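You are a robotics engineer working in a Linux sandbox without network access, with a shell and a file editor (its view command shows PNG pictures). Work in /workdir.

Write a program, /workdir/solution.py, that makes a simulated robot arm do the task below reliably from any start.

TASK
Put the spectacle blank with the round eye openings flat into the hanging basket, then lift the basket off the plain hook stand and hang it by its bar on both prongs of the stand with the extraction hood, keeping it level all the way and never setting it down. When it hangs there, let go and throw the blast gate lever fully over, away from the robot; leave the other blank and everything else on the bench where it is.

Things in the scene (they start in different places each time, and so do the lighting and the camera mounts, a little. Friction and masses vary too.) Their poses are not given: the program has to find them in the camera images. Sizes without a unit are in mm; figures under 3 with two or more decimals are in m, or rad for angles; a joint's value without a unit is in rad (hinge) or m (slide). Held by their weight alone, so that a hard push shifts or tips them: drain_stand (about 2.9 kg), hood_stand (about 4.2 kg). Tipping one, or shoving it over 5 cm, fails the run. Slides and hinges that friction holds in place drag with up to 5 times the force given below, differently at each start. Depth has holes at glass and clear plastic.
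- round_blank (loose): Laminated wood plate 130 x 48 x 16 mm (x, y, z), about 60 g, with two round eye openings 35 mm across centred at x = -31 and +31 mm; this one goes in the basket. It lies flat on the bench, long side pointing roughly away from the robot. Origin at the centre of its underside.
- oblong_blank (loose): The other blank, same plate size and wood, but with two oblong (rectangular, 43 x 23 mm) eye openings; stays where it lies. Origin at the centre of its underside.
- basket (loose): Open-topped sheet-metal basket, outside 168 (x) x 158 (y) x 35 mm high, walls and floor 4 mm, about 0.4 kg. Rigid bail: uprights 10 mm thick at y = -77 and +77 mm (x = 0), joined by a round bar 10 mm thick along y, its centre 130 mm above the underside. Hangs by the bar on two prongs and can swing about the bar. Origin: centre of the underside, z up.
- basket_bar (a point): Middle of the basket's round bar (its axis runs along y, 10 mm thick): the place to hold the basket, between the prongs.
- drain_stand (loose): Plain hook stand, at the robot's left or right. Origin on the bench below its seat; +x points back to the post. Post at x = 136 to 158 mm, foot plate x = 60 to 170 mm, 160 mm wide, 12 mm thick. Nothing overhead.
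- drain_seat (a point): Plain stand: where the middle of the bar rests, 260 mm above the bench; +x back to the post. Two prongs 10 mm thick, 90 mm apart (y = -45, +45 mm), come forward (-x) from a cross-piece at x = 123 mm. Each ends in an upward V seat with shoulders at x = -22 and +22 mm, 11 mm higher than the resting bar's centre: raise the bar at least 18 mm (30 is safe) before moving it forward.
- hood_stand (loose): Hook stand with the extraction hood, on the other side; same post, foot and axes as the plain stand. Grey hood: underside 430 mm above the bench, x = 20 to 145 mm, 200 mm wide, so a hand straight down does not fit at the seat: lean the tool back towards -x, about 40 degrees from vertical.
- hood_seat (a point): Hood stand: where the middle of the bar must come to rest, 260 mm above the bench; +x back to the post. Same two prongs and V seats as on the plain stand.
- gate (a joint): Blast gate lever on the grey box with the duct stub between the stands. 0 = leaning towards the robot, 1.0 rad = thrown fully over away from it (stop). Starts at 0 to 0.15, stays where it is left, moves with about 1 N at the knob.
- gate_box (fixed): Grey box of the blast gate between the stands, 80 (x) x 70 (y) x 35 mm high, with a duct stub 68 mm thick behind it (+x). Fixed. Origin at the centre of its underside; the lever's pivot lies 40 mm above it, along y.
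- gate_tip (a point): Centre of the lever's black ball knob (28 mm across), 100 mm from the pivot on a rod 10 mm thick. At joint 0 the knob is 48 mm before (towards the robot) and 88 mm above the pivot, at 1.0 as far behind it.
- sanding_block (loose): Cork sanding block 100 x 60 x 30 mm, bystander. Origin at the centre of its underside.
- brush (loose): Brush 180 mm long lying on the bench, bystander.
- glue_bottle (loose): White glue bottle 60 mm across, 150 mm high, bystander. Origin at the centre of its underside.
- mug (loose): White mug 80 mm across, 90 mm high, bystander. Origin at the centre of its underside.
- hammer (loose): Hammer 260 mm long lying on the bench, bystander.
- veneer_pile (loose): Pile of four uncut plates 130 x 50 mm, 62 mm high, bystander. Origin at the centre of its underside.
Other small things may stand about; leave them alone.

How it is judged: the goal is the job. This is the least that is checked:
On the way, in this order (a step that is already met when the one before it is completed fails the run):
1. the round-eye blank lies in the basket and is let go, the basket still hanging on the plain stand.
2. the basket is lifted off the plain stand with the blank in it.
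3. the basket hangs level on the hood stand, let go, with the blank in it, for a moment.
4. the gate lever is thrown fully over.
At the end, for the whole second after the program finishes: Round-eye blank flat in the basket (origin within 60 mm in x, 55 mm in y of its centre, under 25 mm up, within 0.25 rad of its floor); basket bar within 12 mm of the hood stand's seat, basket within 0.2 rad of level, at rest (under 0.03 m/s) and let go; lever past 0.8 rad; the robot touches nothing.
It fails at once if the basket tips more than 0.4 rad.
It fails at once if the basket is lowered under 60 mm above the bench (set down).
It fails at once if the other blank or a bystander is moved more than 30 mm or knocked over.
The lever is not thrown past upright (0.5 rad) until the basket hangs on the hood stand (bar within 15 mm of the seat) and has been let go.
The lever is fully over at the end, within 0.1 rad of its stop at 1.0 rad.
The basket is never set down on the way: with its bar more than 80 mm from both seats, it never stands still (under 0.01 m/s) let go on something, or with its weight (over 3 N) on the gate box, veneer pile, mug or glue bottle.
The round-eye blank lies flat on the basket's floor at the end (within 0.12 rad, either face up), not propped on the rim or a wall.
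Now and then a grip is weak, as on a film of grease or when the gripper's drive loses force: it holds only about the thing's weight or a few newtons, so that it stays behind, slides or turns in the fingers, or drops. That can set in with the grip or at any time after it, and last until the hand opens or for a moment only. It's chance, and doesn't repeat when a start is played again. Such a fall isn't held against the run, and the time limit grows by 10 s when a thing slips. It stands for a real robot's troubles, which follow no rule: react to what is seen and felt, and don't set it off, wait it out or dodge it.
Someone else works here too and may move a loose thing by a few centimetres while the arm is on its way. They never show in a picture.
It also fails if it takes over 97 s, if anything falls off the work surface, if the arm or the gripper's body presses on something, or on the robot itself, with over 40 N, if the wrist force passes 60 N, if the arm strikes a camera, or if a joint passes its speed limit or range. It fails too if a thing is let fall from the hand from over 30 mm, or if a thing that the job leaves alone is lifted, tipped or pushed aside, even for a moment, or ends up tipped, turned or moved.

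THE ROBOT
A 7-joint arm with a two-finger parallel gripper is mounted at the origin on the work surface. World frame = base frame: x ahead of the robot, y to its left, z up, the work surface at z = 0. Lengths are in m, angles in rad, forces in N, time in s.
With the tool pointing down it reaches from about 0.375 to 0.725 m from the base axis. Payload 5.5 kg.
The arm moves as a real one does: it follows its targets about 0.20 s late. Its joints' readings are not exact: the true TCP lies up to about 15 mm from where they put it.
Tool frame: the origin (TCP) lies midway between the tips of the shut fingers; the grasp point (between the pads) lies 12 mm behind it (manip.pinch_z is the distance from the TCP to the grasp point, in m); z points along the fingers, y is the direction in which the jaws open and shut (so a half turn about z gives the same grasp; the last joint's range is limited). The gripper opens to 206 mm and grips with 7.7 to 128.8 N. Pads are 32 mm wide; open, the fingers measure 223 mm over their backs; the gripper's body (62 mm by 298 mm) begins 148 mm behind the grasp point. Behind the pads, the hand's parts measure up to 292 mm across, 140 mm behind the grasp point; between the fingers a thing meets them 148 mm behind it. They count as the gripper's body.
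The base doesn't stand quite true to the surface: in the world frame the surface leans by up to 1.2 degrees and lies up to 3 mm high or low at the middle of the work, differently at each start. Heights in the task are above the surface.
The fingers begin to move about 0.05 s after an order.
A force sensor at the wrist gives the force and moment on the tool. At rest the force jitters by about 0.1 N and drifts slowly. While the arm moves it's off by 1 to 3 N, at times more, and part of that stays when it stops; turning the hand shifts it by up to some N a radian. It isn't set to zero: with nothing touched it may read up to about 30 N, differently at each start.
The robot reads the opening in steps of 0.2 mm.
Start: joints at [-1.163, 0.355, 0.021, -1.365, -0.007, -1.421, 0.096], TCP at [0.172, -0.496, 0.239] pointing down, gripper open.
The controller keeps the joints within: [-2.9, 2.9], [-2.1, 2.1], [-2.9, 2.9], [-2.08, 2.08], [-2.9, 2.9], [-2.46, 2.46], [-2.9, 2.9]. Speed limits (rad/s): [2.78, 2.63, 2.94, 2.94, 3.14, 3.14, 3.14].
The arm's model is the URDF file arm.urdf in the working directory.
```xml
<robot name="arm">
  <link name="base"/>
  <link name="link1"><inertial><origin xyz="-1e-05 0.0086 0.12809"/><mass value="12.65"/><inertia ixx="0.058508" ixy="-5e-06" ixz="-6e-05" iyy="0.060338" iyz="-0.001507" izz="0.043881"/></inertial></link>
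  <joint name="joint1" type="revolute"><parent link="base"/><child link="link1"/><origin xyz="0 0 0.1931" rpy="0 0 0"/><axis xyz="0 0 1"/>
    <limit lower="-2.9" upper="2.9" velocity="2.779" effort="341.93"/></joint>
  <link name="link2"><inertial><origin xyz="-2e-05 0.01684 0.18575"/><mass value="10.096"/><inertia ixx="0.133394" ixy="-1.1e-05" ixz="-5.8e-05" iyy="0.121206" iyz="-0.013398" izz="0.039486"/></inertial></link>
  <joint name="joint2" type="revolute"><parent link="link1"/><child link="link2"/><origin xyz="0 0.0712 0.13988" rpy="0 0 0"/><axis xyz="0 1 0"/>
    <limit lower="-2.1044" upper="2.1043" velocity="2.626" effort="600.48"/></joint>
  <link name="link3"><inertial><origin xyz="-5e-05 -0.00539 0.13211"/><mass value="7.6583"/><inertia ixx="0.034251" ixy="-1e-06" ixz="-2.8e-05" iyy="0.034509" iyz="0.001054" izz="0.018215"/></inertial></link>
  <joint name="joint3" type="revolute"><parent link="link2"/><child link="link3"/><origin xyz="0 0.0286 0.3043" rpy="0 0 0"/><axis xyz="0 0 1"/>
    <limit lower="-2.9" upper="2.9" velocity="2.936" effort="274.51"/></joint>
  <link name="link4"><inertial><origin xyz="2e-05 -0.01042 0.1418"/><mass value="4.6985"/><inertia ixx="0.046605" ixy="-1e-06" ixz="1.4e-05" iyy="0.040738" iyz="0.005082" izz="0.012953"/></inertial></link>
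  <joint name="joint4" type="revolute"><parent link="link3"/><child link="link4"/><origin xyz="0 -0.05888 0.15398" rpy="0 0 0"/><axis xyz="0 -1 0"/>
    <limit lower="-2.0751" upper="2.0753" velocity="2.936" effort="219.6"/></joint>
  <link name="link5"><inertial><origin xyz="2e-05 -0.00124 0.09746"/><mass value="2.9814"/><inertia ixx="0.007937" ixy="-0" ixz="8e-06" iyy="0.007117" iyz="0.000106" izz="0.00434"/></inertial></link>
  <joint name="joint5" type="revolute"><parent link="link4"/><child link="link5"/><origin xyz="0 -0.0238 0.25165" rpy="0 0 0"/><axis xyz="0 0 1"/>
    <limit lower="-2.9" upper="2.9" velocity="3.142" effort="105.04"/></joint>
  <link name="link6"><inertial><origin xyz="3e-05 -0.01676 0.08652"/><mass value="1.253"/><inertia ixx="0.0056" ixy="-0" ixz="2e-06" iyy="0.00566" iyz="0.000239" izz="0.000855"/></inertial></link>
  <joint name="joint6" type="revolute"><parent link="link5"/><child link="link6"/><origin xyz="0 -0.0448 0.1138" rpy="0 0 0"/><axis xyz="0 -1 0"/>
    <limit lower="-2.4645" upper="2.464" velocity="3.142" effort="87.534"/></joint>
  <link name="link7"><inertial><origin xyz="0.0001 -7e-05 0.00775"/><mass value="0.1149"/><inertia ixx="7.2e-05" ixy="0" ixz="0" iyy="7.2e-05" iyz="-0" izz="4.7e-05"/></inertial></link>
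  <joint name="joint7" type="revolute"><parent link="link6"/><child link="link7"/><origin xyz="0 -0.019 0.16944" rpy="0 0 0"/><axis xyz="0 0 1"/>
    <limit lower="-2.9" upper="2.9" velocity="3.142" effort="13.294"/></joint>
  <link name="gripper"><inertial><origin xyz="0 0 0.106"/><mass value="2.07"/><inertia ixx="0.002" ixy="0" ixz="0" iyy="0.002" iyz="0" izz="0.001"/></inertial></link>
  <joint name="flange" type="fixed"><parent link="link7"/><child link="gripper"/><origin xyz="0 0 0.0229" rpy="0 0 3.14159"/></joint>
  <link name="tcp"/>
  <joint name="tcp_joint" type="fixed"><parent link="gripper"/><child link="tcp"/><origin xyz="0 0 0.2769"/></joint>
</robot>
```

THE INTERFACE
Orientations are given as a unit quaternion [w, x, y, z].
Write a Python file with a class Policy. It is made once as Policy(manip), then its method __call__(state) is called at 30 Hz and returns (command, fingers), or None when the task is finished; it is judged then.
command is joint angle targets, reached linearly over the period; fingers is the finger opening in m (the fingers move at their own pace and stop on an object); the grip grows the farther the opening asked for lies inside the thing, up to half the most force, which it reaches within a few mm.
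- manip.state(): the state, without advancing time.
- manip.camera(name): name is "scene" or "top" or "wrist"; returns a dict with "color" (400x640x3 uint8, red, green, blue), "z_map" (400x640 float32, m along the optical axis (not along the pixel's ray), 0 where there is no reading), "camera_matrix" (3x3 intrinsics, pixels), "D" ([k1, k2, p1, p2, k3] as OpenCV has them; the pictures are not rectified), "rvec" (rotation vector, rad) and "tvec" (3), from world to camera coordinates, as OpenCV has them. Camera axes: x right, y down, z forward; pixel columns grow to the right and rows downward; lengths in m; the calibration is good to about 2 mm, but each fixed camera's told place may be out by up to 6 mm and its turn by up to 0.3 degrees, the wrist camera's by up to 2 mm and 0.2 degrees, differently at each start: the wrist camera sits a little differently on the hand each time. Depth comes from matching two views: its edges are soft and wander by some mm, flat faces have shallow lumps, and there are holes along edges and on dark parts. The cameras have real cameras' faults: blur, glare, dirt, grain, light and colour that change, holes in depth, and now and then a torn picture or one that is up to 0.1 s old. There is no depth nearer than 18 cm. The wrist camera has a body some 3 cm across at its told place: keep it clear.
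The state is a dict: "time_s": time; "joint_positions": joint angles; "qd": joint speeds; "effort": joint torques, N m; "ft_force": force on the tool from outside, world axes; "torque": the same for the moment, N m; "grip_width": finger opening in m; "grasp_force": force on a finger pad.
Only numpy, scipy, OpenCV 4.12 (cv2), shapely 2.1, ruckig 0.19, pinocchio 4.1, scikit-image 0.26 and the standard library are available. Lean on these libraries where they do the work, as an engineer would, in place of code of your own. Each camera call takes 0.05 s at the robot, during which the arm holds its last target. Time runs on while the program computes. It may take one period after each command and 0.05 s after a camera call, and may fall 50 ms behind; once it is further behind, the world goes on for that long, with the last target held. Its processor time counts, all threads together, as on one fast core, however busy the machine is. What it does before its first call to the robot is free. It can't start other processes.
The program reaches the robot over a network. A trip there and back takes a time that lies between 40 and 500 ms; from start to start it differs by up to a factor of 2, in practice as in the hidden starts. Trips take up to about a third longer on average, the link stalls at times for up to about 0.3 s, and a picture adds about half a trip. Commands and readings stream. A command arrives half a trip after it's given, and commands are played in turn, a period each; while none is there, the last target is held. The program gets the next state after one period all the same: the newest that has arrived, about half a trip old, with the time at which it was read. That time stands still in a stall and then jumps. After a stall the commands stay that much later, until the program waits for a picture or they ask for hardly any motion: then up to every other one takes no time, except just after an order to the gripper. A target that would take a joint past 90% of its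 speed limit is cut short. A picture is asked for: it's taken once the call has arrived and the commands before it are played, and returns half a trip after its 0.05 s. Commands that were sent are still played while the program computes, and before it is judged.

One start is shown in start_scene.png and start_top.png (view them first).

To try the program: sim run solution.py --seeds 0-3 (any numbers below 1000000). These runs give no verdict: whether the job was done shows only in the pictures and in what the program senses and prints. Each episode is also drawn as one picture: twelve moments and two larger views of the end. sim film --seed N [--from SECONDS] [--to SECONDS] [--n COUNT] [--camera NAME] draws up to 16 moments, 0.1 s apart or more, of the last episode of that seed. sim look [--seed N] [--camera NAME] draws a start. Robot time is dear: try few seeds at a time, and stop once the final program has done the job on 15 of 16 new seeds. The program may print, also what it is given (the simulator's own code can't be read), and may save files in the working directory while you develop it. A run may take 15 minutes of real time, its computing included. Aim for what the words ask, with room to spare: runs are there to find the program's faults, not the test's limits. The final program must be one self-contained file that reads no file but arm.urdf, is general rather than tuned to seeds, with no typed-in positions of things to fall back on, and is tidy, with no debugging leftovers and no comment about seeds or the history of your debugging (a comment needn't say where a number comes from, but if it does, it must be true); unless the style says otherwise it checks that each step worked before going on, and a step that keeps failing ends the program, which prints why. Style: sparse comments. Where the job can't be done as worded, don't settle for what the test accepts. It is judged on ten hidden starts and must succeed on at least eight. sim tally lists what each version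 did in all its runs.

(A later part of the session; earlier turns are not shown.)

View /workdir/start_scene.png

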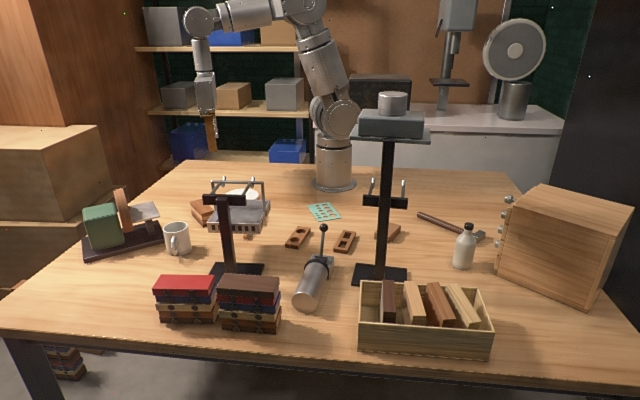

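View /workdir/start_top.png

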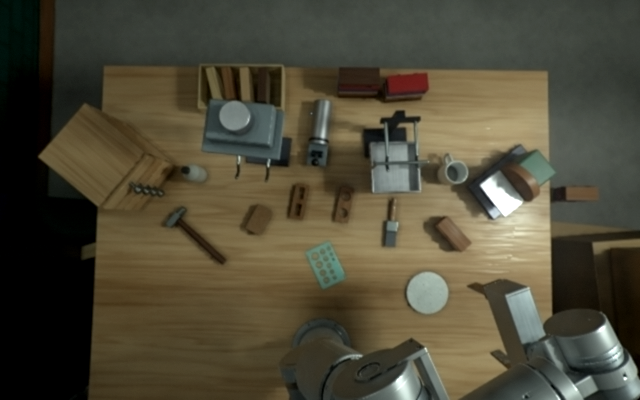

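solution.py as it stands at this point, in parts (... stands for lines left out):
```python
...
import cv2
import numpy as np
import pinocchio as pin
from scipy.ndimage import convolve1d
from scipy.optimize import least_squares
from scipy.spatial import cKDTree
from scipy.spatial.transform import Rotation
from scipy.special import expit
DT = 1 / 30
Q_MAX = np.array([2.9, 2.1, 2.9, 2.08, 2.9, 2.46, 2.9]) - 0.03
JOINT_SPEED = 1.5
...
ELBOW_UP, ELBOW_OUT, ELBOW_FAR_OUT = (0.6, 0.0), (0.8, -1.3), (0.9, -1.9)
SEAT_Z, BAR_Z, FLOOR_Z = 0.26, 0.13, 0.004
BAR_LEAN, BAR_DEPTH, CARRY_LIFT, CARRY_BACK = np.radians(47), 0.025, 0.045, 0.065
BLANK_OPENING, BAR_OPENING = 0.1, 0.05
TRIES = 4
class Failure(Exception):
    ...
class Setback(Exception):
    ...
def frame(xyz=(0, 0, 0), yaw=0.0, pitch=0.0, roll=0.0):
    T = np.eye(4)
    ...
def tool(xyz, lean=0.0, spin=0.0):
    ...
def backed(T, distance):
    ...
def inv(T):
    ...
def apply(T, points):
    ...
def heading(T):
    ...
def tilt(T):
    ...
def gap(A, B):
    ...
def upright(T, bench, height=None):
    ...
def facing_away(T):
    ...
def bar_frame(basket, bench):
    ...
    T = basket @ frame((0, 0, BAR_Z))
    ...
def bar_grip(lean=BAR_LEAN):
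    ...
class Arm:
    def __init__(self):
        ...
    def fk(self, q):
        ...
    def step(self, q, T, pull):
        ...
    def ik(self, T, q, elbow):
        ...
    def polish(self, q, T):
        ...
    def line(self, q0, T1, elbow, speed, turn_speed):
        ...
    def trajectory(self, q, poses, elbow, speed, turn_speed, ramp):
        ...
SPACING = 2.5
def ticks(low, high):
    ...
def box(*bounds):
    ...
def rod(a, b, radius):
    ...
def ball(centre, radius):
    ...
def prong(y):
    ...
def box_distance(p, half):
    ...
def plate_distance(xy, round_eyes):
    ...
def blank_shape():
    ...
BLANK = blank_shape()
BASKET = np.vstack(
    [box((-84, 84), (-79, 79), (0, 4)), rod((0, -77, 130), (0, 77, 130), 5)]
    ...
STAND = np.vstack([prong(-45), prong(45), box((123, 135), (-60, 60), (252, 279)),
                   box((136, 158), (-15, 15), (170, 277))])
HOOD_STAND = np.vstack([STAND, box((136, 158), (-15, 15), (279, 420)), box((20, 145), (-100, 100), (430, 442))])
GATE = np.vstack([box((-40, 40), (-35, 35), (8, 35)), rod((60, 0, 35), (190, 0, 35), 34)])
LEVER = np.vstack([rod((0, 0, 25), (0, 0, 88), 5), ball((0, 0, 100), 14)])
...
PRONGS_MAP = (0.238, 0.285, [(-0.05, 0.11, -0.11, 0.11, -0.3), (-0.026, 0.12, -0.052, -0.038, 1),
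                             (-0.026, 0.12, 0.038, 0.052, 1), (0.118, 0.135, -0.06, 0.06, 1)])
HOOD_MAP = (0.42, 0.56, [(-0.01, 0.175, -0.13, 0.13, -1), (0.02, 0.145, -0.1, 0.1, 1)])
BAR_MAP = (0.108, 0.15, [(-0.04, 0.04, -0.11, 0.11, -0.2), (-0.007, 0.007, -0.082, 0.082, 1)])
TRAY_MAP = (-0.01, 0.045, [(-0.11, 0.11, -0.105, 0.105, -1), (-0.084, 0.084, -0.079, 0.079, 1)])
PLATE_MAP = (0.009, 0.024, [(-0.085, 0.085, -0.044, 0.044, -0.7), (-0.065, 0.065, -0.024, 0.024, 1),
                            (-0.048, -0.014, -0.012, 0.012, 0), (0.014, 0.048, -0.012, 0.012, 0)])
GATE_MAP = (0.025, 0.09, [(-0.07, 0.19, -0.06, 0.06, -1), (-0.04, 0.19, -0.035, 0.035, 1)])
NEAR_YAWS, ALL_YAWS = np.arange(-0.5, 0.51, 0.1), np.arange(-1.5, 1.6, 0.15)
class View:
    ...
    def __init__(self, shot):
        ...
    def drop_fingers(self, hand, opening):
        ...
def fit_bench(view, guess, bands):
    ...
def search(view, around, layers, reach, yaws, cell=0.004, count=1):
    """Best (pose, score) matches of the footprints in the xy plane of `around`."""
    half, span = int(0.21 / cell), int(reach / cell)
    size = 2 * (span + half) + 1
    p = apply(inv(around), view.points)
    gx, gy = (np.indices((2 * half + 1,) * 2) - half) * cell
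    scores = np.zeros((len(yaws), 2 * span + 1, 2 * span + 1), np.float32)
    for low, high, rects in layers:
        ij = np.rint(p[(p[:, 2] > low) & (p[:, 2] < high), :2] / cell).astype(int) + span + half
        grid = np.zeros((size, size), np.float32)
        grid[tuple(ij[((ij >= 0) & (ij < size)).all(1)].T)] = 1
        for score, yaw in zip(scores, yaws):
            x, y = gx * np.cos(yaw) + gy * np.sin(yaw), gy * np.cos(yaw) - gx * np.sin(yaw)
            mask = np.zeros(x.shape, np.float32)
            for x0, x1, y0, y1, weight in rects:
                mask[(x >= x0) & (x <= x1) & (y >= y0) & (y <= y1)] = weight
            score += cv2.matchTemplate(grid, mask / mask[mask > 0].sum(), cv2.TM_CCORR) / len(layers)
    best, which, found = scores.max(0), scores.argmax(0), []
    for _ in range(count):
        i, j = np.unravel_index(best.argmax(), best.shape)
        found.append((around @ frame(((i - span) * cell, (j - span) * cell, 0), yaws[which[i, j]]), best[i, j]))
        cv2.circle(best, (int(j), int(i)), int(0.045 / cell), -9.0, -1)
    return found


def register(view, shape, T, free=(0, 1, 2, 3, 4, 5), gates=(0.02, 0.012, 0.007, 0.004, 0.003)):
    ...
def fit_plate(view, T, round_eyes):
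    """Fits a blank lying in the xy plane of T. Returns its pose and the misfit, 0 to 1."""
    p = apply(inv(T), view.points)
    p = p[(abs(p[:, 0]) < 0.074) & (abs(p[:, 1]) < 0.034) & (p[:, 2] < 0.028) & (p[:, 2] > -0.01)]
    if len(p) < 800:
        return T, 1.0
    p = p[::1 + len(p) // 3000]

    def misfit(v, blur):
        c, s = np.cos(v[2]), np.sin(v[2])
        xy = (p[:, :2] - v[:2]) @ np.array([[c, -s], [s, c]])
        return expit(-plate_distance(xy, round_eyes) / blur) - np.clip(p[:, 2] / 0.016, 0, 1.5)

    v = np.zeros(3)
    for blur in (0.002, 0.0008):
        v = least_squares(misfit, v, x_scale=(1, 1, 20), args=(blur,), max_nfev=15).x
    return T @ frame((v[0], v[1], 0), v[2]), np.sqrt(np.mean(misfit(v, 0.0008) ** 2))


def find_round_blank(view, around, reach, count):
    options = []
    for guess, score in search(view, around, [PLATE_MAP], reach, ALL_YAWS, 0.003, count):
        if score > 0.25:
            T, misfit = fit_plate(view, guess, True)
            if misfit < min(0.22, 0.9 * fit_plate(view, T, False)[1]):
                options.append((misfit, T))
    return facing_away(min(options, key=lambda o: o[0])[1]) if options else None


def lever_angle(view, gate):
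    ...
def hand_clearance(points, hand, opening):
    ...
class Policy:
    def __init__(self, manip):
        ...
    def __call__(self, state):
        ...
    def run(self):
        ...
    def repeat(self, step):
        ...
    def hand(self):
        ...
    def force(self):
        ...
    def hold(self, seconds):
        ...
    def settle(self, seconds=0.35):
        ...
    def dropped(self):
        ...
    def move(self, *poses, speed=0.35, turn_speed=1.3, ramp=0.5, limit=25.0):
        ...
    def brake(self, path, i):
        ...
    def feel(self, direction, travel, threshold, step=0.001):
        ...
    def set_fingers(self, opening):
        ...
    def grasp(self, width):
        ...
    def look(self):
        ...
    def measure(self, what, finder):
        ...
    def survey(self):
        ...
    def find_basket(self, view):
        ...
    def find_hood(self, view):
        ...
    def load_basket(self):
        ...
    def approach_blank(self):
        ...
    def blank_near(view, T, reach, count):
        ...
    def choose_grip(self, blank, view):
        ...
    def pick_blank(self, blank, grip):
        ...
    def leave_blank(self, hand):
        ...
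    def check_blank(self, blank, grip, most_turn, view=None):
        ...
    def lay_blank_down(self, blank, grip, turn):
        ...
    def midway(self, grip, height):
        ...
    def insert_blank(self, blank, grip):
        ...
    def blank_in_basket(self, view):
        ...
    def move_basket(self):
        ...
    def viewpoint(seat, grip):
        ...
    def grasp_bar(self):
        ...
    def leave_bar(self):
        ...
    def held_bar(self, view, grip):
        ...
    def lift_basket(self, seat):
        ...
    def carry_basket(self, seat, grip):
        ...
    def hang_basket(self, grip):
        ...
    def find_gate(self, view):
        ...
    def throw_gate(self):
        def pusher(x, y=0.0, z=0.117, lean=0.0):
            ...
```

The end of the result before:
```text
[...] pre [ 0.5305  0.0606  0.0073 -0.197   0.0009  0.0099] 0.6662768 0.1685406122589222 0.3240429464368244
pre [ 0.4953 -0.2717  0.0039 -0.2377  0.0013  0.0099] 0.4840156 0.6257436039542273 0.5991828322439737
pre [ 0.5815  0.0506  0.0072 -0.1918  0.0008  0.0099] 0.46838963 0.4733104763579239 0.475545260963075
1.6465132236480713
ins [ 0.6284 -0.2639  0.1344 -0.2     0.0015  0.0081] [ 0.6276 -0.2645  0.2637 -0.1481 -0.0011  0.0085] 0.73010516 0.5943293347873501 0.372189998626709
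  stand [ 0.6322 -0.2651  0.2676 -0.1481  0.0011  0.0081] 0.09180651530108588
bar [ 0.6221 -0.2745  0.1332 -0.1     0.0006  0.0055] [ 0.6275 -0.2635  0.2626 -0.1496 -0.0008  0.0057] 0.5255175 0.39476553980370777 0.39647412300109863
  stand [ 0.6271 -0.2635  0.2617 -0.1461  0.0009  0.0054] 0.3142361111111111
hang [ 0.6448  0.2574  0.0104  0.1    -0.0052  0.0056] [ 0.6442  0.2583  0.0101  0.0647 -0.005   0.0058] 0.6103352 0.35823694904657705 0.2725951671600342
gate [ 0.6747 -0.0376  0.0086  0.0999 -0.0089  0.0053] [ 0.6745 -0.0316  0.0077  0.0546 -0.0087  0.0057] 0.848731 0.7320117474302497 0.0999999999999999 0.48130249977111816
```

```bash
cd /workdir; python - <<'E'
s=open('solution.py').read()
s=s.replace("    half, span = int(0.21 / cell), int(reach / cell)\n","    radius = max(np.hypot(max(-r[0], r[1]), max(-r[2], r[3])) for *_, rects in layers for r in rects)\n    half, span = int(radius / cell), int(reach / cell)\n")
s=s.replace("        if score > 0.25:\n","        if score > 0.35:\n")
s=s.replace("ALL_YAWS, 0.003, count","ALL_YAWS, 0.004, count").replace("p = p[::1 + len(p) // 3000]","p = p[::1 + len(p) // 2000]")
s=s.replace("max_nfev=15","xtol=1e-3, max_nfev=10")
open('solution.py','w').write(s)
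E
cat > dev/wrap.py <<'E'

import pickle, os
np.set_printoptions(precision=4,suppress=True,linewidth=160)
_P=Policy
def _s(T): return np.r_[T[:3,3]*1000,Rotation.from_matrix(T[:3,:3]).as_euler('ZYX')].round(3)
class _M:
    def __init__(s,m,p): s.m=m;s.p=p
    def state(s): return s.m.state()
    def camera(s,n):
        k=s.m.camera(n);s.p.shots.append((n,k,s.m.state(),s.p.q.copy(),s.p.phase));return k
class Policy(_P):
    def __init__(s,m):
        s.shots=[];s.log=[];s.phase='';s.ev=[];_P.__init__(s,_M(m,s))
    def __call__(s,st):
        try: r=_P.__call__(s,st)
        except Exception:
            import traceback;traceback.print_exc();r=None
        s.log.append((st,s.q,s.fingers,s.phase))
        if r is None:
            fn='data/r_%s.pkl'%os.urandom(3).hex();print(' '.join(s.ev));print(fn)
            pickle.dump(dict(shots=s.shots,log=s.log,bench=s.bench),open(fn,'wb'))
        return r
def _tag(n):
    f=getattr(_P,n)
    def g(s,*a,**k):
        s.phase=n;s.ev.append('%s@%.1f'%(n,s.state['time_s']));return (yield from f(s,*a,**k))
    setattr(Policy,n,g)
for n in 'approach_blank pick_blank insert_blank lay_blank_down grasp_bar lift_basket carry_basket hang_basket throw_gate'.split(): _tag(n)
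E
cat > dev/go.sh <<'E'
cd /workdir; cat solution.py dev/wrap.py $2 > dev/run.py; sim run dev/run.py --seeds $1
E
bash dev/go.sh 0-1
```

```text
seed 0: ran (51.69 s, 1.25 s of it while the program computed)
  peaks (forces smoothed over 0.04 s; joint_speed as a share of its limit): {'wrist_N': 14.73, 'joint_speed': 0.54}
  printed:
    touched False
    [[ 1.      0.0023 -0.0015 -0.    ]
     [-0.0023  1.      0.0005 -0.0031]
     [ 0.0015 -0.0005  1.      0.2597]
     [ 0.      0.      0.      1.    ]]
    touched True
    angle 0.9899999999999994
    Job done.
    approach_blank@0.0 pick_blank@4.8 insert_blank@8.4 grasp_bar@16.4 lift_basket@22.0 carry_basket@23.3 hang_basket@28.3 throw_gate@39.4
    data/r_7588d9.pkl
seed 1: ran (50.48 s, 1.35 s of it while the program computed)
  peaks (forces smoothed over 0.04 s; joint_speed as a share of its limit): {'wrist_N': 16.07, 'joint_speed': 0.54}
  printed:
    touched False
    [[ 1.      0.0034  0.0018 -0.0001]
     [-0.0034  1.     -0.0018 -0.0056]
     [-0.0018  0.0018  1.      0.2597]
     [ 0.      0.      0.      1.    ]]
    touched True
    angle 0.9899999999999994
    Job done.
    approach_blank@0.0 pick_blank@4.9 insert_blank@8.4 grasp_bar@16.3 lift_basket@21.8 carry_basket@23.1 hang_basket@27.1 throw_gate@38.0
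    data/r_770f74.pkl
seed 0 drawn, picture: /workdir/pics/film_16_0.png
seed 1 drawn, picture: /workdir/pics/film_16_1.png
2 run
```

View /workdir/pics/film_16_1.png

```bash
cd /workdir; cat > dev/lg.py <<'E'
exec(open('solution.py').read())
import pickle,sys
np.set_printoptions(precision=1,suppress=True,linewidth=150)
d=pickle.load(open('data/r_%s.pkl'%sys.argv[1],'rb'));a,b,k=float(sys.argv[2]),float(sys.argv[3]),int(sys.argv[4]);arm=Arm();f0=d['log'][0][0]['ft_force']
for st,q,f,ph in d['log'][::k]:
    if a<st['time_s']<b: print('%.2f'%st['time_s'],ph[:6],arm.fk(q)[:3,3]*1000,(arm.fk(st['joint_positions'])-arm.fk(q))[:3,3]*1000,'F',st['ft_force']-f0,'%.1f %.1f %.1f'%(f*1000,st['grip_width']*1000,st['grasp_force']))
E
cat > dev/sh.py <<'E'
import pickle,sys,cv2,numpy as np
d=pickle.load(open('data/r_%s.pkl'%sys.argv[1],'rb'));ims=[]
S=d['shots'][1:]
if len(sys.argv)>2:S=S[int(sys.argv[2]):int(sys.argv[3])]
for n,k,st,q,ph in S:
    im=k['color'][:270,:,::-1].copy();h=k['z_map'][:270]==0;im[h]=im[h]*.6+np.array([60,0,60]);cv2.putText(im,'%s %.1f'%(ph,st['time_s']),(5,15),0,.6,(0,0,255),2);ims.append(im)
while len(ims)%3:ims.append(ims[0]*0)
cv2.imwrite('m.png',np.vstack([np.hstack(ims[i:i+3]) for i in range(0,len(ims),3)]))
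E
python dev/lg.py 770f74 20 49 6; python dev/sh.py 770f74
```

View /workdir/m.png

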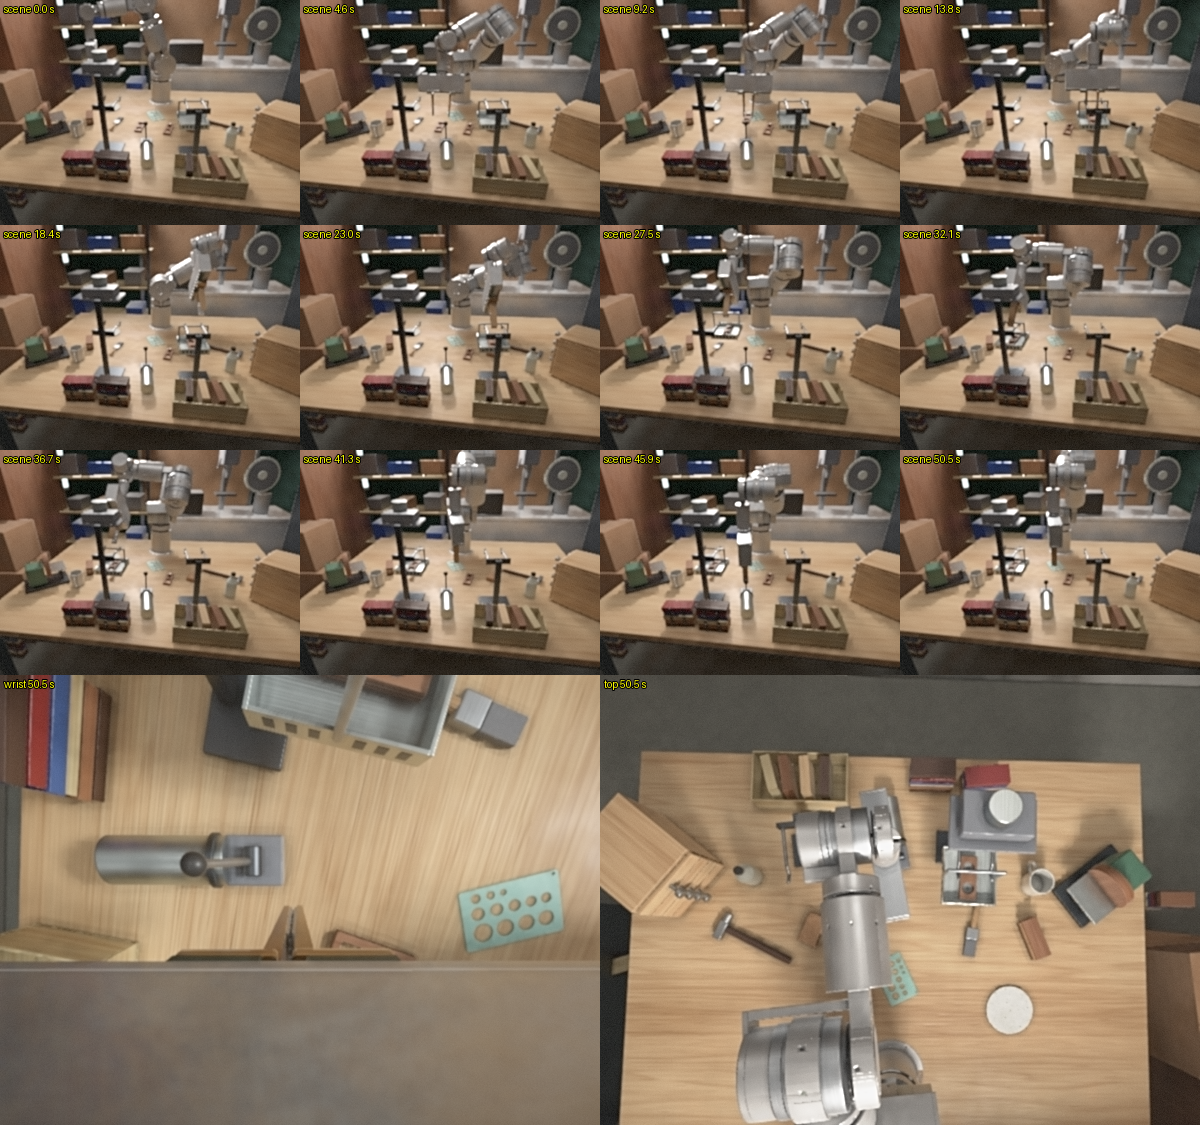

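```text
20.19 grasp_ [610.2 231.2 278.9] [-11.2  -0.6  12.1] F [-4.8 -0.5  0.4] 50.0 50.0 0.0
20.40 grasp_ [621.6 232.6 267.9] [-17.9  -1.8  16. ] F [-4.8 -0.9  0.1] 50.0 50.0 0.0
20.60 grasp_ [633.  234.1 256.8] [-18.2  -3.5  16. ] F [-4.8 -1.4 -0.3] 50.0 50.0 0.0
20.79 grasp_ [640.8 235.  249.3] [-14.3  -2.4  13.8] F [-4.4 -0.7  0.6] 50.0 50.0 0.0
20.99 grasp_ [641.7 235.1 248.4] [-5.  -1.2  4.6] F [-3.8 -0.8 -0.6] 50.0 50.0 0.0
21.19 grasp_ [641.7 235.1 248.4] [-0.8 -0.6  0.4] F [-4.  -0.9 -0.5] 50.0 50.0 0.0
21.39 grasp_ [641.7 235.1 248.4] [-0.3  0.2  0.4] F [-4.3 -1.   0. ] 0.0 50.0 0.0
21.59 grasp_ [641.7 235.1 248.4] [-0.3  0.6  0.2] F [-4.1 -0.9  0. ] 0.0 20.3 0.0
21.79 lift_b [641.7 235.1 248.4] [-0.4  0.5 -0.6] F [-8.3  0.2 -0.1] 0.0 8.6 64.5
21.99 lift_b [641.7 235.1 251.6] [-0.4  0.4 -3.7] F [-9.2  0.1  0.3] 0.0 8.6 64.4
22.19 lift_b [641.8 235.2 259.8] [ -0.3   0.6 -11.8] F [-10.3  -3.   -0.3] 0.0 8.6 64.4
22.39 lift_b [641.9 235.2 261.4] [ -0.6   3.  -12.8] F [-4.2 -0.5 -6.3] 0.0 8.6 64.6
22.59 lift_b [641.9 235.2 261.4] [ 0.3  1.4 -3.6] F [-3.8 -0.5 -4.1] 0.0 8.6 64.6
22.79 lift_b [641.9 235.2 261.4] [ 0.   0.2 -0.9] F [-4.2 -0.8 -5.5] 0.0 8.6 64.6
23.26 carry_ [641.9 235.2 261.6] [ 0.2 -0.1 -0.2] F [-4.  -0.6 -5.5] 0.0 8.6 64.6
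23.46 carry_ [641.2 235.4 270.6] [ 0.8 -0.4 -9.1] F [-4.3 -0.5 -5.4] 0.0 8.6 64.6
23.66 carry_ [634.8 234.8 288.4] [  6.6  -0.5 -24.7] F [-4.5 -1.  -6.7] 0.0 8.6 64.6
23.86 carry_ [614.1 232.2 292.2] [ 26.3   0.4 -12.8] F [-3.9 -0.9 -5.2] 0.0 8.6 64.6
24.06 carry_ [590.5 229.2 292.6] [37.2  7.1 -0.3] F [-2.7  0.1 -4.3] 0.0 8.6 64.6
24.26 carry_ [576.2 227.2 292.7] [26.2  5.7 -1.7] F [-4.1 -1.5 -5. ] 0.0 8.6 64.6
24.46 carry_ [575.1 227.1 292.7] [ 6.9  3.6 -1. ] F [-5.  -1.3 -5.1] 0.0 8.6 64.6
24.66 carry_ [575.6 223.6 292.9] [-0.   5.4 -0.5] F [-4.6 -0.7 -5.7] 0.0 8.6 64.6
24.86 carry_ [578.5 203.7 294.4] [-3.  23.6 -1.7] F [-4.  -0.7 -5.4] 0.0 8.6 64.6
25.07 carry_ [583.3 167.6 297. ] [-6.4 48.5 -2.6] F [-4.5  0.7 -5.4] 0.0 8.6 64.6
25.27 carry_ [588.5 128.1 299.9] [-7.5 58.1 -3.8] F [-4.2 -0.1 -5.2] 0.0 8.6 64.6
25.47 carry_ [593.6  88.5 302.2] [-7.5 58.7 -3.5] F [-5.  -1.3 -5.2] 0.0 8.6 64.6
25.66 carry_ [598.9  49.1 304. ] [-8.2 60.8 -3. ] F [-4.8 -0.6 -5.6] 0.0 8.6 64.6
25.85 carry_ [599.3   9.8 303.3] [-4.  63.2 -0.7] F [-4.2 -0.1 -5.1] 0.0 8.6 64.6
26.06 carry_ [590.4 -27.9 298.9] [ 8.5 60.   4.3] F [-2.7 -0.7 -5.1] 0.0 8.6 64.6
26.26 carry_ [580.4 -64.8 295.8] [14.4 57.9  4.3] F [-3.4 -1.1 -5.6] 0.0 8.6 64.6
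26.46 carry_ [ 576.3 -103.4  292.2] [ 8.4 55.9  5.8] F [-4.6  0.1 -6.4] 0.0 8.6 64.6
26.67 carry_ [ 575.7 -137.5  288.2] [ 0.2 45.6 11.3] F [-5.3 -1.3 -5.4] 0.0 8.6 64.6
26.80 carry_ [ 575.4 -153.5  286.3] [-2.6 36.6 10. ] F [-5.9 -1.9 -5.2] 0.0 8.6 64.6
27.07 carry_ [ 575.4 -155.5  286.1] [-2.6  6.7  5. ] F [-5.1 -2.2 -5.2] 0.0 8.6 64.5
27.26 hang_b [ 575.4 -155.5  286.1] [-0.3  4.2  1.5] F [-4.9 -0.9 -5.5] 0.0 8.6 64.6
27.47 hang_b [ 575.4 -155.5  286.1] [-0.1  1.7  0.3] F [-5.2 -0.8 -5.7] 0.0 8.6 64.6
28.00 hang_b [ 575.4 -155.6  286.1] [-0.   0.8 -0. ] F [-5.  -0.7 -5.4] 0.0 8.6 64.6
28.19 hang_b [ 575.9 -163.1  287.1] [-0.4  8.2 -1. ] F [-4.9 -0.4 -5.4] 0.0 8.6 64.6
28.35 hang_b [ 576.8 -181.9  289.6] [-1.3 25.4 -3.4] F [-4.6  0.  -5.7] 0.0 8.6 64.6
28.61 hang_b [ 577.8 -201.7  292.3] [-1.3 30.1 -4. ] F [-4.8 -0.6 -5.3] 0.0 8.6 64.6
28.80 hang_b [ 580.2 -219.9  294. ] [-3.  31.  -3.6] F [-4.9 -0.  -5.1] 0.0 8.6 64.6
29.00 hang_b [ 593.3 -226.3  289.5] [-15.2  18.1   3.5] F [-4.7 -0.3 -4.7] 0.0 8.6 64.6
29.20 hang_b [ 612.3 -227.1  284.6] [-28.7   4.    8.4] F [-6.3 -2.2 -4.9] 0.0 8.6 64.5
29.40 hang_b [ 631.9 -227.8  282.8] [-33.5   1.9   4.6] F [-5.7 -0.4 -6. ] 0.0 8.6 64.6
29.60 hang_b [ 642.8 -228.1  273.6] [-25.4  -0.1  10.3] F [-4.5 -0.7 -5.6] 0.0 8.6 64.6
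29.80 hang_b [ 643.3 -228.1  264.7] [-7.3  0.8 16.3] F [-4.5 -0.7 -4.9] 0.0 8.6 64.6
30.00 hang_b [ 643.3 -228.1  264.2] [0.5 1.2 6.2] F [-3.8 -0.4 -5.9] 0.0 8.6 64.6
30.20 hang_b [ 643.2 -228.2  260.3] [-0.2  0.3  4.3] F [-5.6 -0.5 -5.9] 0.0 8.6 64.6
30.40 hang_b [ 643.1 -228.2  254.4] [0.5 0.1 9.4] F [-4.8 -0.1 -5. ] 0.0 8.6 64.6
30.60 hang_b [ 643.  -228.2  252.3] [0.3 0.5 5.5] F [-4.8 -0.5 -5.4] 0.0 8.6 64.6
30.80 hang_b [ 643.  -228.2  252.3] [0.  0.7 0.6] F [-5.2 -0.7 -5.4] 0.0 8.6 64.6
31.00 hang_b [ 643.  -228.2  252.3] [0.3 0.6 0.2] F [-4.9 -0.7 -5.2] 0.0 8.6 64.6
31.20 hang_b [ 643.  -228.2  251.6] [0.3 0.6 1. ] F [-5.  -0.5 -5.1] 0.0 8.6 64.6
31.41 hang_b [ 643.  -228.2  251.3] [0.2 0.7 1. ] F [-4.9 -0.9 -5.1] 0.0 8.6 64.6
31.60 hang_b [ 643.  -228.2  251.3] [0.3 1.  0. ] F [-5.3 -0.7 -5.5] 0.0 8.6 64.6
31.80 hang_b [ 643.  -228.2  250.3] [0.2 0.6 0.8] F [-5.3 -0.6 -5.4] 0.0 8.6 64.6
32.00 hang_b [ 643.  -228.2  250.3] [0.3 0.6 0.9] F [-5.2 -0.7 -5.1] 0.0 8.6 64.6
32.21 hang_b [ 643.  -228.2  250.3] [ 0.   0.3 -0.1] F [-5.4 -0.7 -5.4] 0.0 8.6 64.6
32.40 hang_b [ 643.  -228.2  249.3] [-0.1  0.1  0.8] F [-5.3 -0.8 -5.4] 0.0 8.6 64.6
32.60 hang_b [ 643.  -228.2  249.3] [ 0.2 -0.1  0.7] F [-5.3 -0.9 -5.4] 0.0 8.6 64.6
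32.80 hang_b [ 643.  -228.2  248.6] [-0.  -0.1  0.6] F [-5.5 -0.7 -5.1] 0.0 8.6 64.6
33.00 hang_b [ 643.  -228.2  248.3] [-0.  -0.1  0.8] F [-5.5 -0.8 -5. ] 0.0 8.6 64.6
33.20 hang_b [ 643.  -228.2  248.3] [0.  0.2 0.1] F [-5.4 -0.8 -5.2] 0.0 8.6 64.6
33.40 hang_b [ 643.  -228.2  247.3] [-0.   0.2  0.8] F [-5.6 -0.7 -5.1] 0.0 8.6 64.6
33.60 hang_b [ 643.  -228.2  247.3] [ 0.2 -0.1  1. ] F [-5.5 -0.9 -4.8] 0.0 8.6 64.6
33.80 hang_b [ 643.  -228.2  247.3] [-0.   0.1 -0.1] F [-5.2 -0.7 -5.3] 0.0 8.6 64.6
34.00 hang_b [ 642.9 -228.3  246.3] [-0.1 -0.2  0.8] F [-5.2 -0.9 -5.2] 0.0 8.6 64.6
34.21 hang_b [ 642.9 -228.3  246.3] [ 0.  -0.2  0.5] F [-5.3 -0.8 -5.2] 0.0 8.6 64.6
34.41 hang_b [ 642.9 -228.3  245.6] [-0.1 -0.1  0.6] F [-5.5 -0.7 -5.1] 0.0 8.6 64.6
34.61 hang_b [ 642.9 -228.3  245.3] [-0.1 -0.1  0.8] F [-5.6 -0.9 -5.3] 0.0 8.6 64.6
34.80 hang_b [ 642.9 -228.3  245.3] [-0.1 -0.3  0.2] F [-5.6 -1.  -4.6] 0.0 8.6 64.6
35.00 hang_b [ 642.9 -228.3  245.3] [-0.1 -0.2 -0.1] F [-5.8 -0.9 -3.3] 50.0 8.6 64.5
35.20 hang_b [ 642.9 -228.3  245.3] [ 0.4 -0.3  0.3] F [-5.1 -0.7  0.4] 50.0 38.2 0.0
35.41 hang_b [ 642.9 -228.3  245.3] [ 0.4 -0.3  0.3] F [-5.  -0.7  0.3] 50.0 49.7 0.0
35.60 hang_b [ 642.8 -228.3  245.5] [ 0.5 -0.3  0.2] F [-5.  -0.6  0.4] 50.0 50.0 0.0
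35.80 hang_b [ 634.7 -228.   253.4] [ 8.6 -0.6 -7.7] F [-5.2 -0.5  0.3] 50.0 50.0 0.0
36.00 hang_b [ 614.2 -227.1  273.2] [ 28.5  -1.4 -27.6] F [-3.9 -1.6 -0.3] 50.0 50.0 0.0
36.20 hang_b [ 596.3 -226.3  290.4] [ 30.7  -0.2 -31.8] F [-5.4 -0.5 -0.8] 50.0 50.0 0.0
36.40 hang_b [ 592.6 -226.1  293.9] [ 13.9  -1.5 -11.6] F [-5.4 -1.6  1. ] 50.0 50.0 0.0
36.60 hang_b [ 591.4 -223.7  294.9] [ 3.9 -3.4 -1.8] F [-5.9 -0.9  0.8] 50.0 50.0 0.0
36.79 hang_b [ 580.7 -203.2  303.1] [ 12.  -23.1 -10.1] F [-4.8 -0.9 -0.4] 50.0 50.0 0.0
37.00 hang_b [ 566.  -176.4  313.5] [ 19.7 -40.9 -17.1] F [-4.7 -2.   0.1] 50.0 50.0 0.0
37.20 hang_b [ 561.9 -169.3  316.3] [ 11.3 -21.4  -8.6] F [-4.9  0.2 -0. ] 50.0 50.0 0.0
37.40 hang_b [ 561.9 -169.2  316.3] [ 2.4 -1.7 -0.6] F [-5.2  1.2  0.8] 50.0 50.0 0.0
37.60 hang_b [ 561.9 -169.2  316.3] [ 0.6 -0.1 -0.3] F [-4.9 -0.6  0.1] 50.0 50.0 0.0
37.81 hang_b [ 561.9 -169.2  316.3] [-0.2 -1.2 -0.5] F [-4.9 -0.7  0.3] 50.0 50.0 0.0
38.33 throw_ [ 560.5 -160.2  313.3] [ 1.5 -9.   3.1] F [-4.8 -0.8 -0.1] 0.0 47.0 0.0
38.53 throw_ [ 550.7 -110.1  297.1] [  8.7 -58.6  17.5] F [-4.4 -1.3 -0. ] 0.0 4.2 0.0
38.73 throw_ [538.4 -47.5 280. ] [  11.8 -100.1   24.3] F [-6.  -3.1  0.7] 0.0 0.4 0.0
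38.92 throw_ [532.3  -1.4 270.6] [  7.1 -85.9  16.1] F [-4.7 -0.5 -0.7] 0.0 0.4 0.0
39.12 throw_ [531.3   8.6 269.1] [  0.2 -34.7   4.9] F [-2.6  0.6  0.1] 0.0 0.4 0.0
39.33 throw_ [531.7   8.7 267.9] [-0.1 -2.9  3.4] F [-1.7  2.1  0.4] 0.0 0.4 0.0
39.53 throw_ [536.9   9.6 252.3] [-7.1 -3.  16.9] F [-2.3 -1.1  1. ] 0.0 0.4 0.0
39.73 throw_ [549.7  12.7 229.2] [-19.   -6.   31.8] F [-2.6 -0.3  1.3] 0.0 0.4 0.0
39.85 throw_ [562.3  15.8 208.5] [-28.1  -8.6  40.1] F [-3.2 -1.   1. ] 0.0 0.4 0.0
40.13 throw_ [574.3  18.6 188.3] [-23.1  -1.7  34.3] F [-0.9  1.9  0.4] 0.0 0.4 0.0
40.33 throw_ [585.1  20.5 172.3] [-24.2  -7.5  35.4] F [-0.2 -0.6  0.6] 0.0 0.4 0.0
40.52 throw_ [588.4  20.9 168.2] [-14.5  -1.5  19.3] F [-0.5 -0.  -0.7] 0.0 0.4 0.0
40.73 throw_ [588.4  20.9 168.2] [-1.9  1.5  7.5] F [ 0.2 -0.4 -0.6] 0.0 0.4 0.0
40.92 throw_ [588.4  20.9 168.2] [3.  0.8 3.4] F [ 0.5 -0.   0.2] 0.0 0.4 0.0
41.12 throw_ [588.4  20.9 168.2] [ 0.7 -0.1  1.5] F [ 0.1 -0.5  0.3] 0.0 0.4 0.0
41.60 throw_ [589.8  16.8 165.5] [-1.3  4.1  2.8] F [-0.4 -0.2  0.4] 0.0 0.4 0.0
41.80 throw_ [596.5  -3.3 152.5] [-8.1 23.2 15.2] F [-0.6  0.2  0.9] 0.0 0.4 0.0
42.00 throw_ [604.8 -27.1 136.8] [-11.5  36.3  25.1] F [-0.4  1.   1.2] 0.0 0.4 0.0
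42.21 throw_ [617.8 -38.4 123.5] [-17.1  23.2  22.1] F [-0.8 -0.9  0.4] 0.0 0.4 0.0
42.39 throw_ [623.3 -38.1 120.1] [-17.3   4.5   9.6] F [-1.6 -1.5 -0.6] 0.0 0.4 0.0
42.61 throw_ [623.9 -37.9 120.1] [-3.6  0.2  0.7] F [ 0.2 -0.6  0.1] 0.0 0.4 0.0
42.80 throw_ [631.8 -36.4 120. ] [-8.8 -1.1  0.2] F [-0.5 -0.6 -0.1] 0.0 0.4 0.0
43.00 throw_ [647.  -33.5 119.9] [-18.3  -3.7   0.8] F [-0.3 -1.   0.2] 0.0 0.4 0.0
43.21 throw_ [662.7 -30.4 119.7] [-22.2  -4.8   0.7] F [-0.9  0.1  0. ] 0.0 0.4 0.0
43.39 throw_ [678.4 -27.4 119.5] [-25.8  -6.3   0.3] F [-9.3 -2.   9.8] 0.0 0.4 4.3
43.60 throw_ [694.1 -24.3 119.4] [-24.6  -6.9   0.4] F [-5.9 -1.4  6.3] 0.0 0.4 2.8
43.80 throw_ [709.9 -21.3 119.2] [-24.5  -7.3   0.3] F [-4.2 -0.9  5. ] 0.0 0.4 2.1
44.01 throw_ [723.7 -18.6 119.1] [-21.8  -7.    0.1] F [-4.4 -0.3  0.8] 0.0 0.4 1.8
44.20 throw_ [728.2 -17.7 119. ] [-12.5  -5.4  -0.9] F [-4.9 -0.9 -4.2] 0.0 0.4 2.2
44.40 throw_ [728.3 -17.7 119. ] [-2.2 -3.7 -1.5] F [-6.  -0.9 -5.2] 0.0 0.4 2.7
44.60 throw_ [728.3 -17.7 119. ] [-1.1 -3.2 -0.9] F [-5.9 -2.6 -5.2] 0.0 0.4 2.7
44.81 throw_ [728.3 -17.7 119. ] [-1.  -3.  -0.6] F [-5.9 -2.6 -6.2] 0.0 0.4 2.7
45.00 throw_ [729.3 -17.5 119. ] [-2.  -3.2 -0.6] F [-6.  -2.7 -5.8] 0.0 0.4 2.8
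45.20 throw_ [729.3 -17.5 119. ] [-1.9 -3.2 -0.6] F [-6.9 -2.3 -5.6] 0.0 0.4 2.8
45.40 throw_ [729.3 -17.5 119. ] [-1.  -3.  -0.7] F [-6.2 -2.2 -5.2] 0.0 0.4 2.8
45.60 throw_ [730.3 -17.4 118.9] [-2.  -3.2 -0.7] F [-5.9 -2.  -5.9] 0.0 0.4 2.7
45.80 throw_ [730.3 -17.4 118.9] [-1.5 -3.1 -0.7] F [-6.8 -2.1 -7.2] 0.0 0.4 3.1
46.00 throw_ [730.5 -17.3 118.9] [-1.4 -3.1 -0.8] F [-7.  -1.6 -5.3] 0.0 0.4 3.1
46.20 throw_ [731.2 -17.2 118.9] [-2.2 -3.2 -0.7] F [-6.9 -2.  -6.6] 0.0 0.4 3.0
46.40 throw_ [731.2 -17.2 118.9] [-2.1 -3.2 -0.8] F [-10.6  -1.7  -3.7] 0.0 0.4 5.0
46.60 throw_ [732.2 -17.  118.9] [-3.1 -3.4 -0.8] F [-10.9  -1.7  -3.2] 0.0 0.4 5.1
46.80 throw_ [732.2 -17.  118.9] [-3.  -3.4 -0.8] F [-11.3  -2.7  -4.5] 0.0 0.4 5.3
47.00 throw_ [732.2 -17.  118.9] [-2.9 -3.4 -0.9] F [-14.9  -2.8  -0.8] 0.0 0.4 7.3
47.20 throw_ [729.5 -17.5 119.8] [-0.2 -2.9 -1.7] F [-14.8  -3.   -1.3] 0.0 0.4 7.1
47.40 throw_ [709.  -21.4 126.2] [20.2  1.  -8.2] F [-13.3  -2.8   0.4] 0.0 0.4 6.6
47.60 throw_ [683.5 -19.8 137. ] [ 40.    0.2 -18.5] F [ 1.3 -0.  -0. ] 0.0 0.4 0.0
47.80 throw_ [663.5  -5.  152.4] [ 33.8 -17.6 -25.5] F [-0.5 -0.7 -0. ] 0.0 0.4 0.0
48.01 throw_ [645.5  10.4 167.2] [ 28.3 -25.4 -25.8] F [-0.  -1.   1.3] 0.0 0.4 0.0
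48.20 throw_ [638.9  16.  172.6] [ 17.5 -15.  -16. ] F [ 1.   0.5 -0.5] 0.0 0.4 0.0
48.40 throw_ [638.9  16.1 172.6] [ 3.8 -2.8 -2.9] F [-1.1  0.7  0.8] 0.0 0.4 0.0
48.60 throw_ [638.9  16.1 172.6] [ 1.2 -0.2 -0.3] F [-0.3 -0.6  0.2] 0.0 0.4 0.0
48.80 throw_ [638.9  16.1 172.6] [ 0.2 -0.4 -0.9] F [-0.3 -0.4 -0. ] 0.0 0.4 0.0
```

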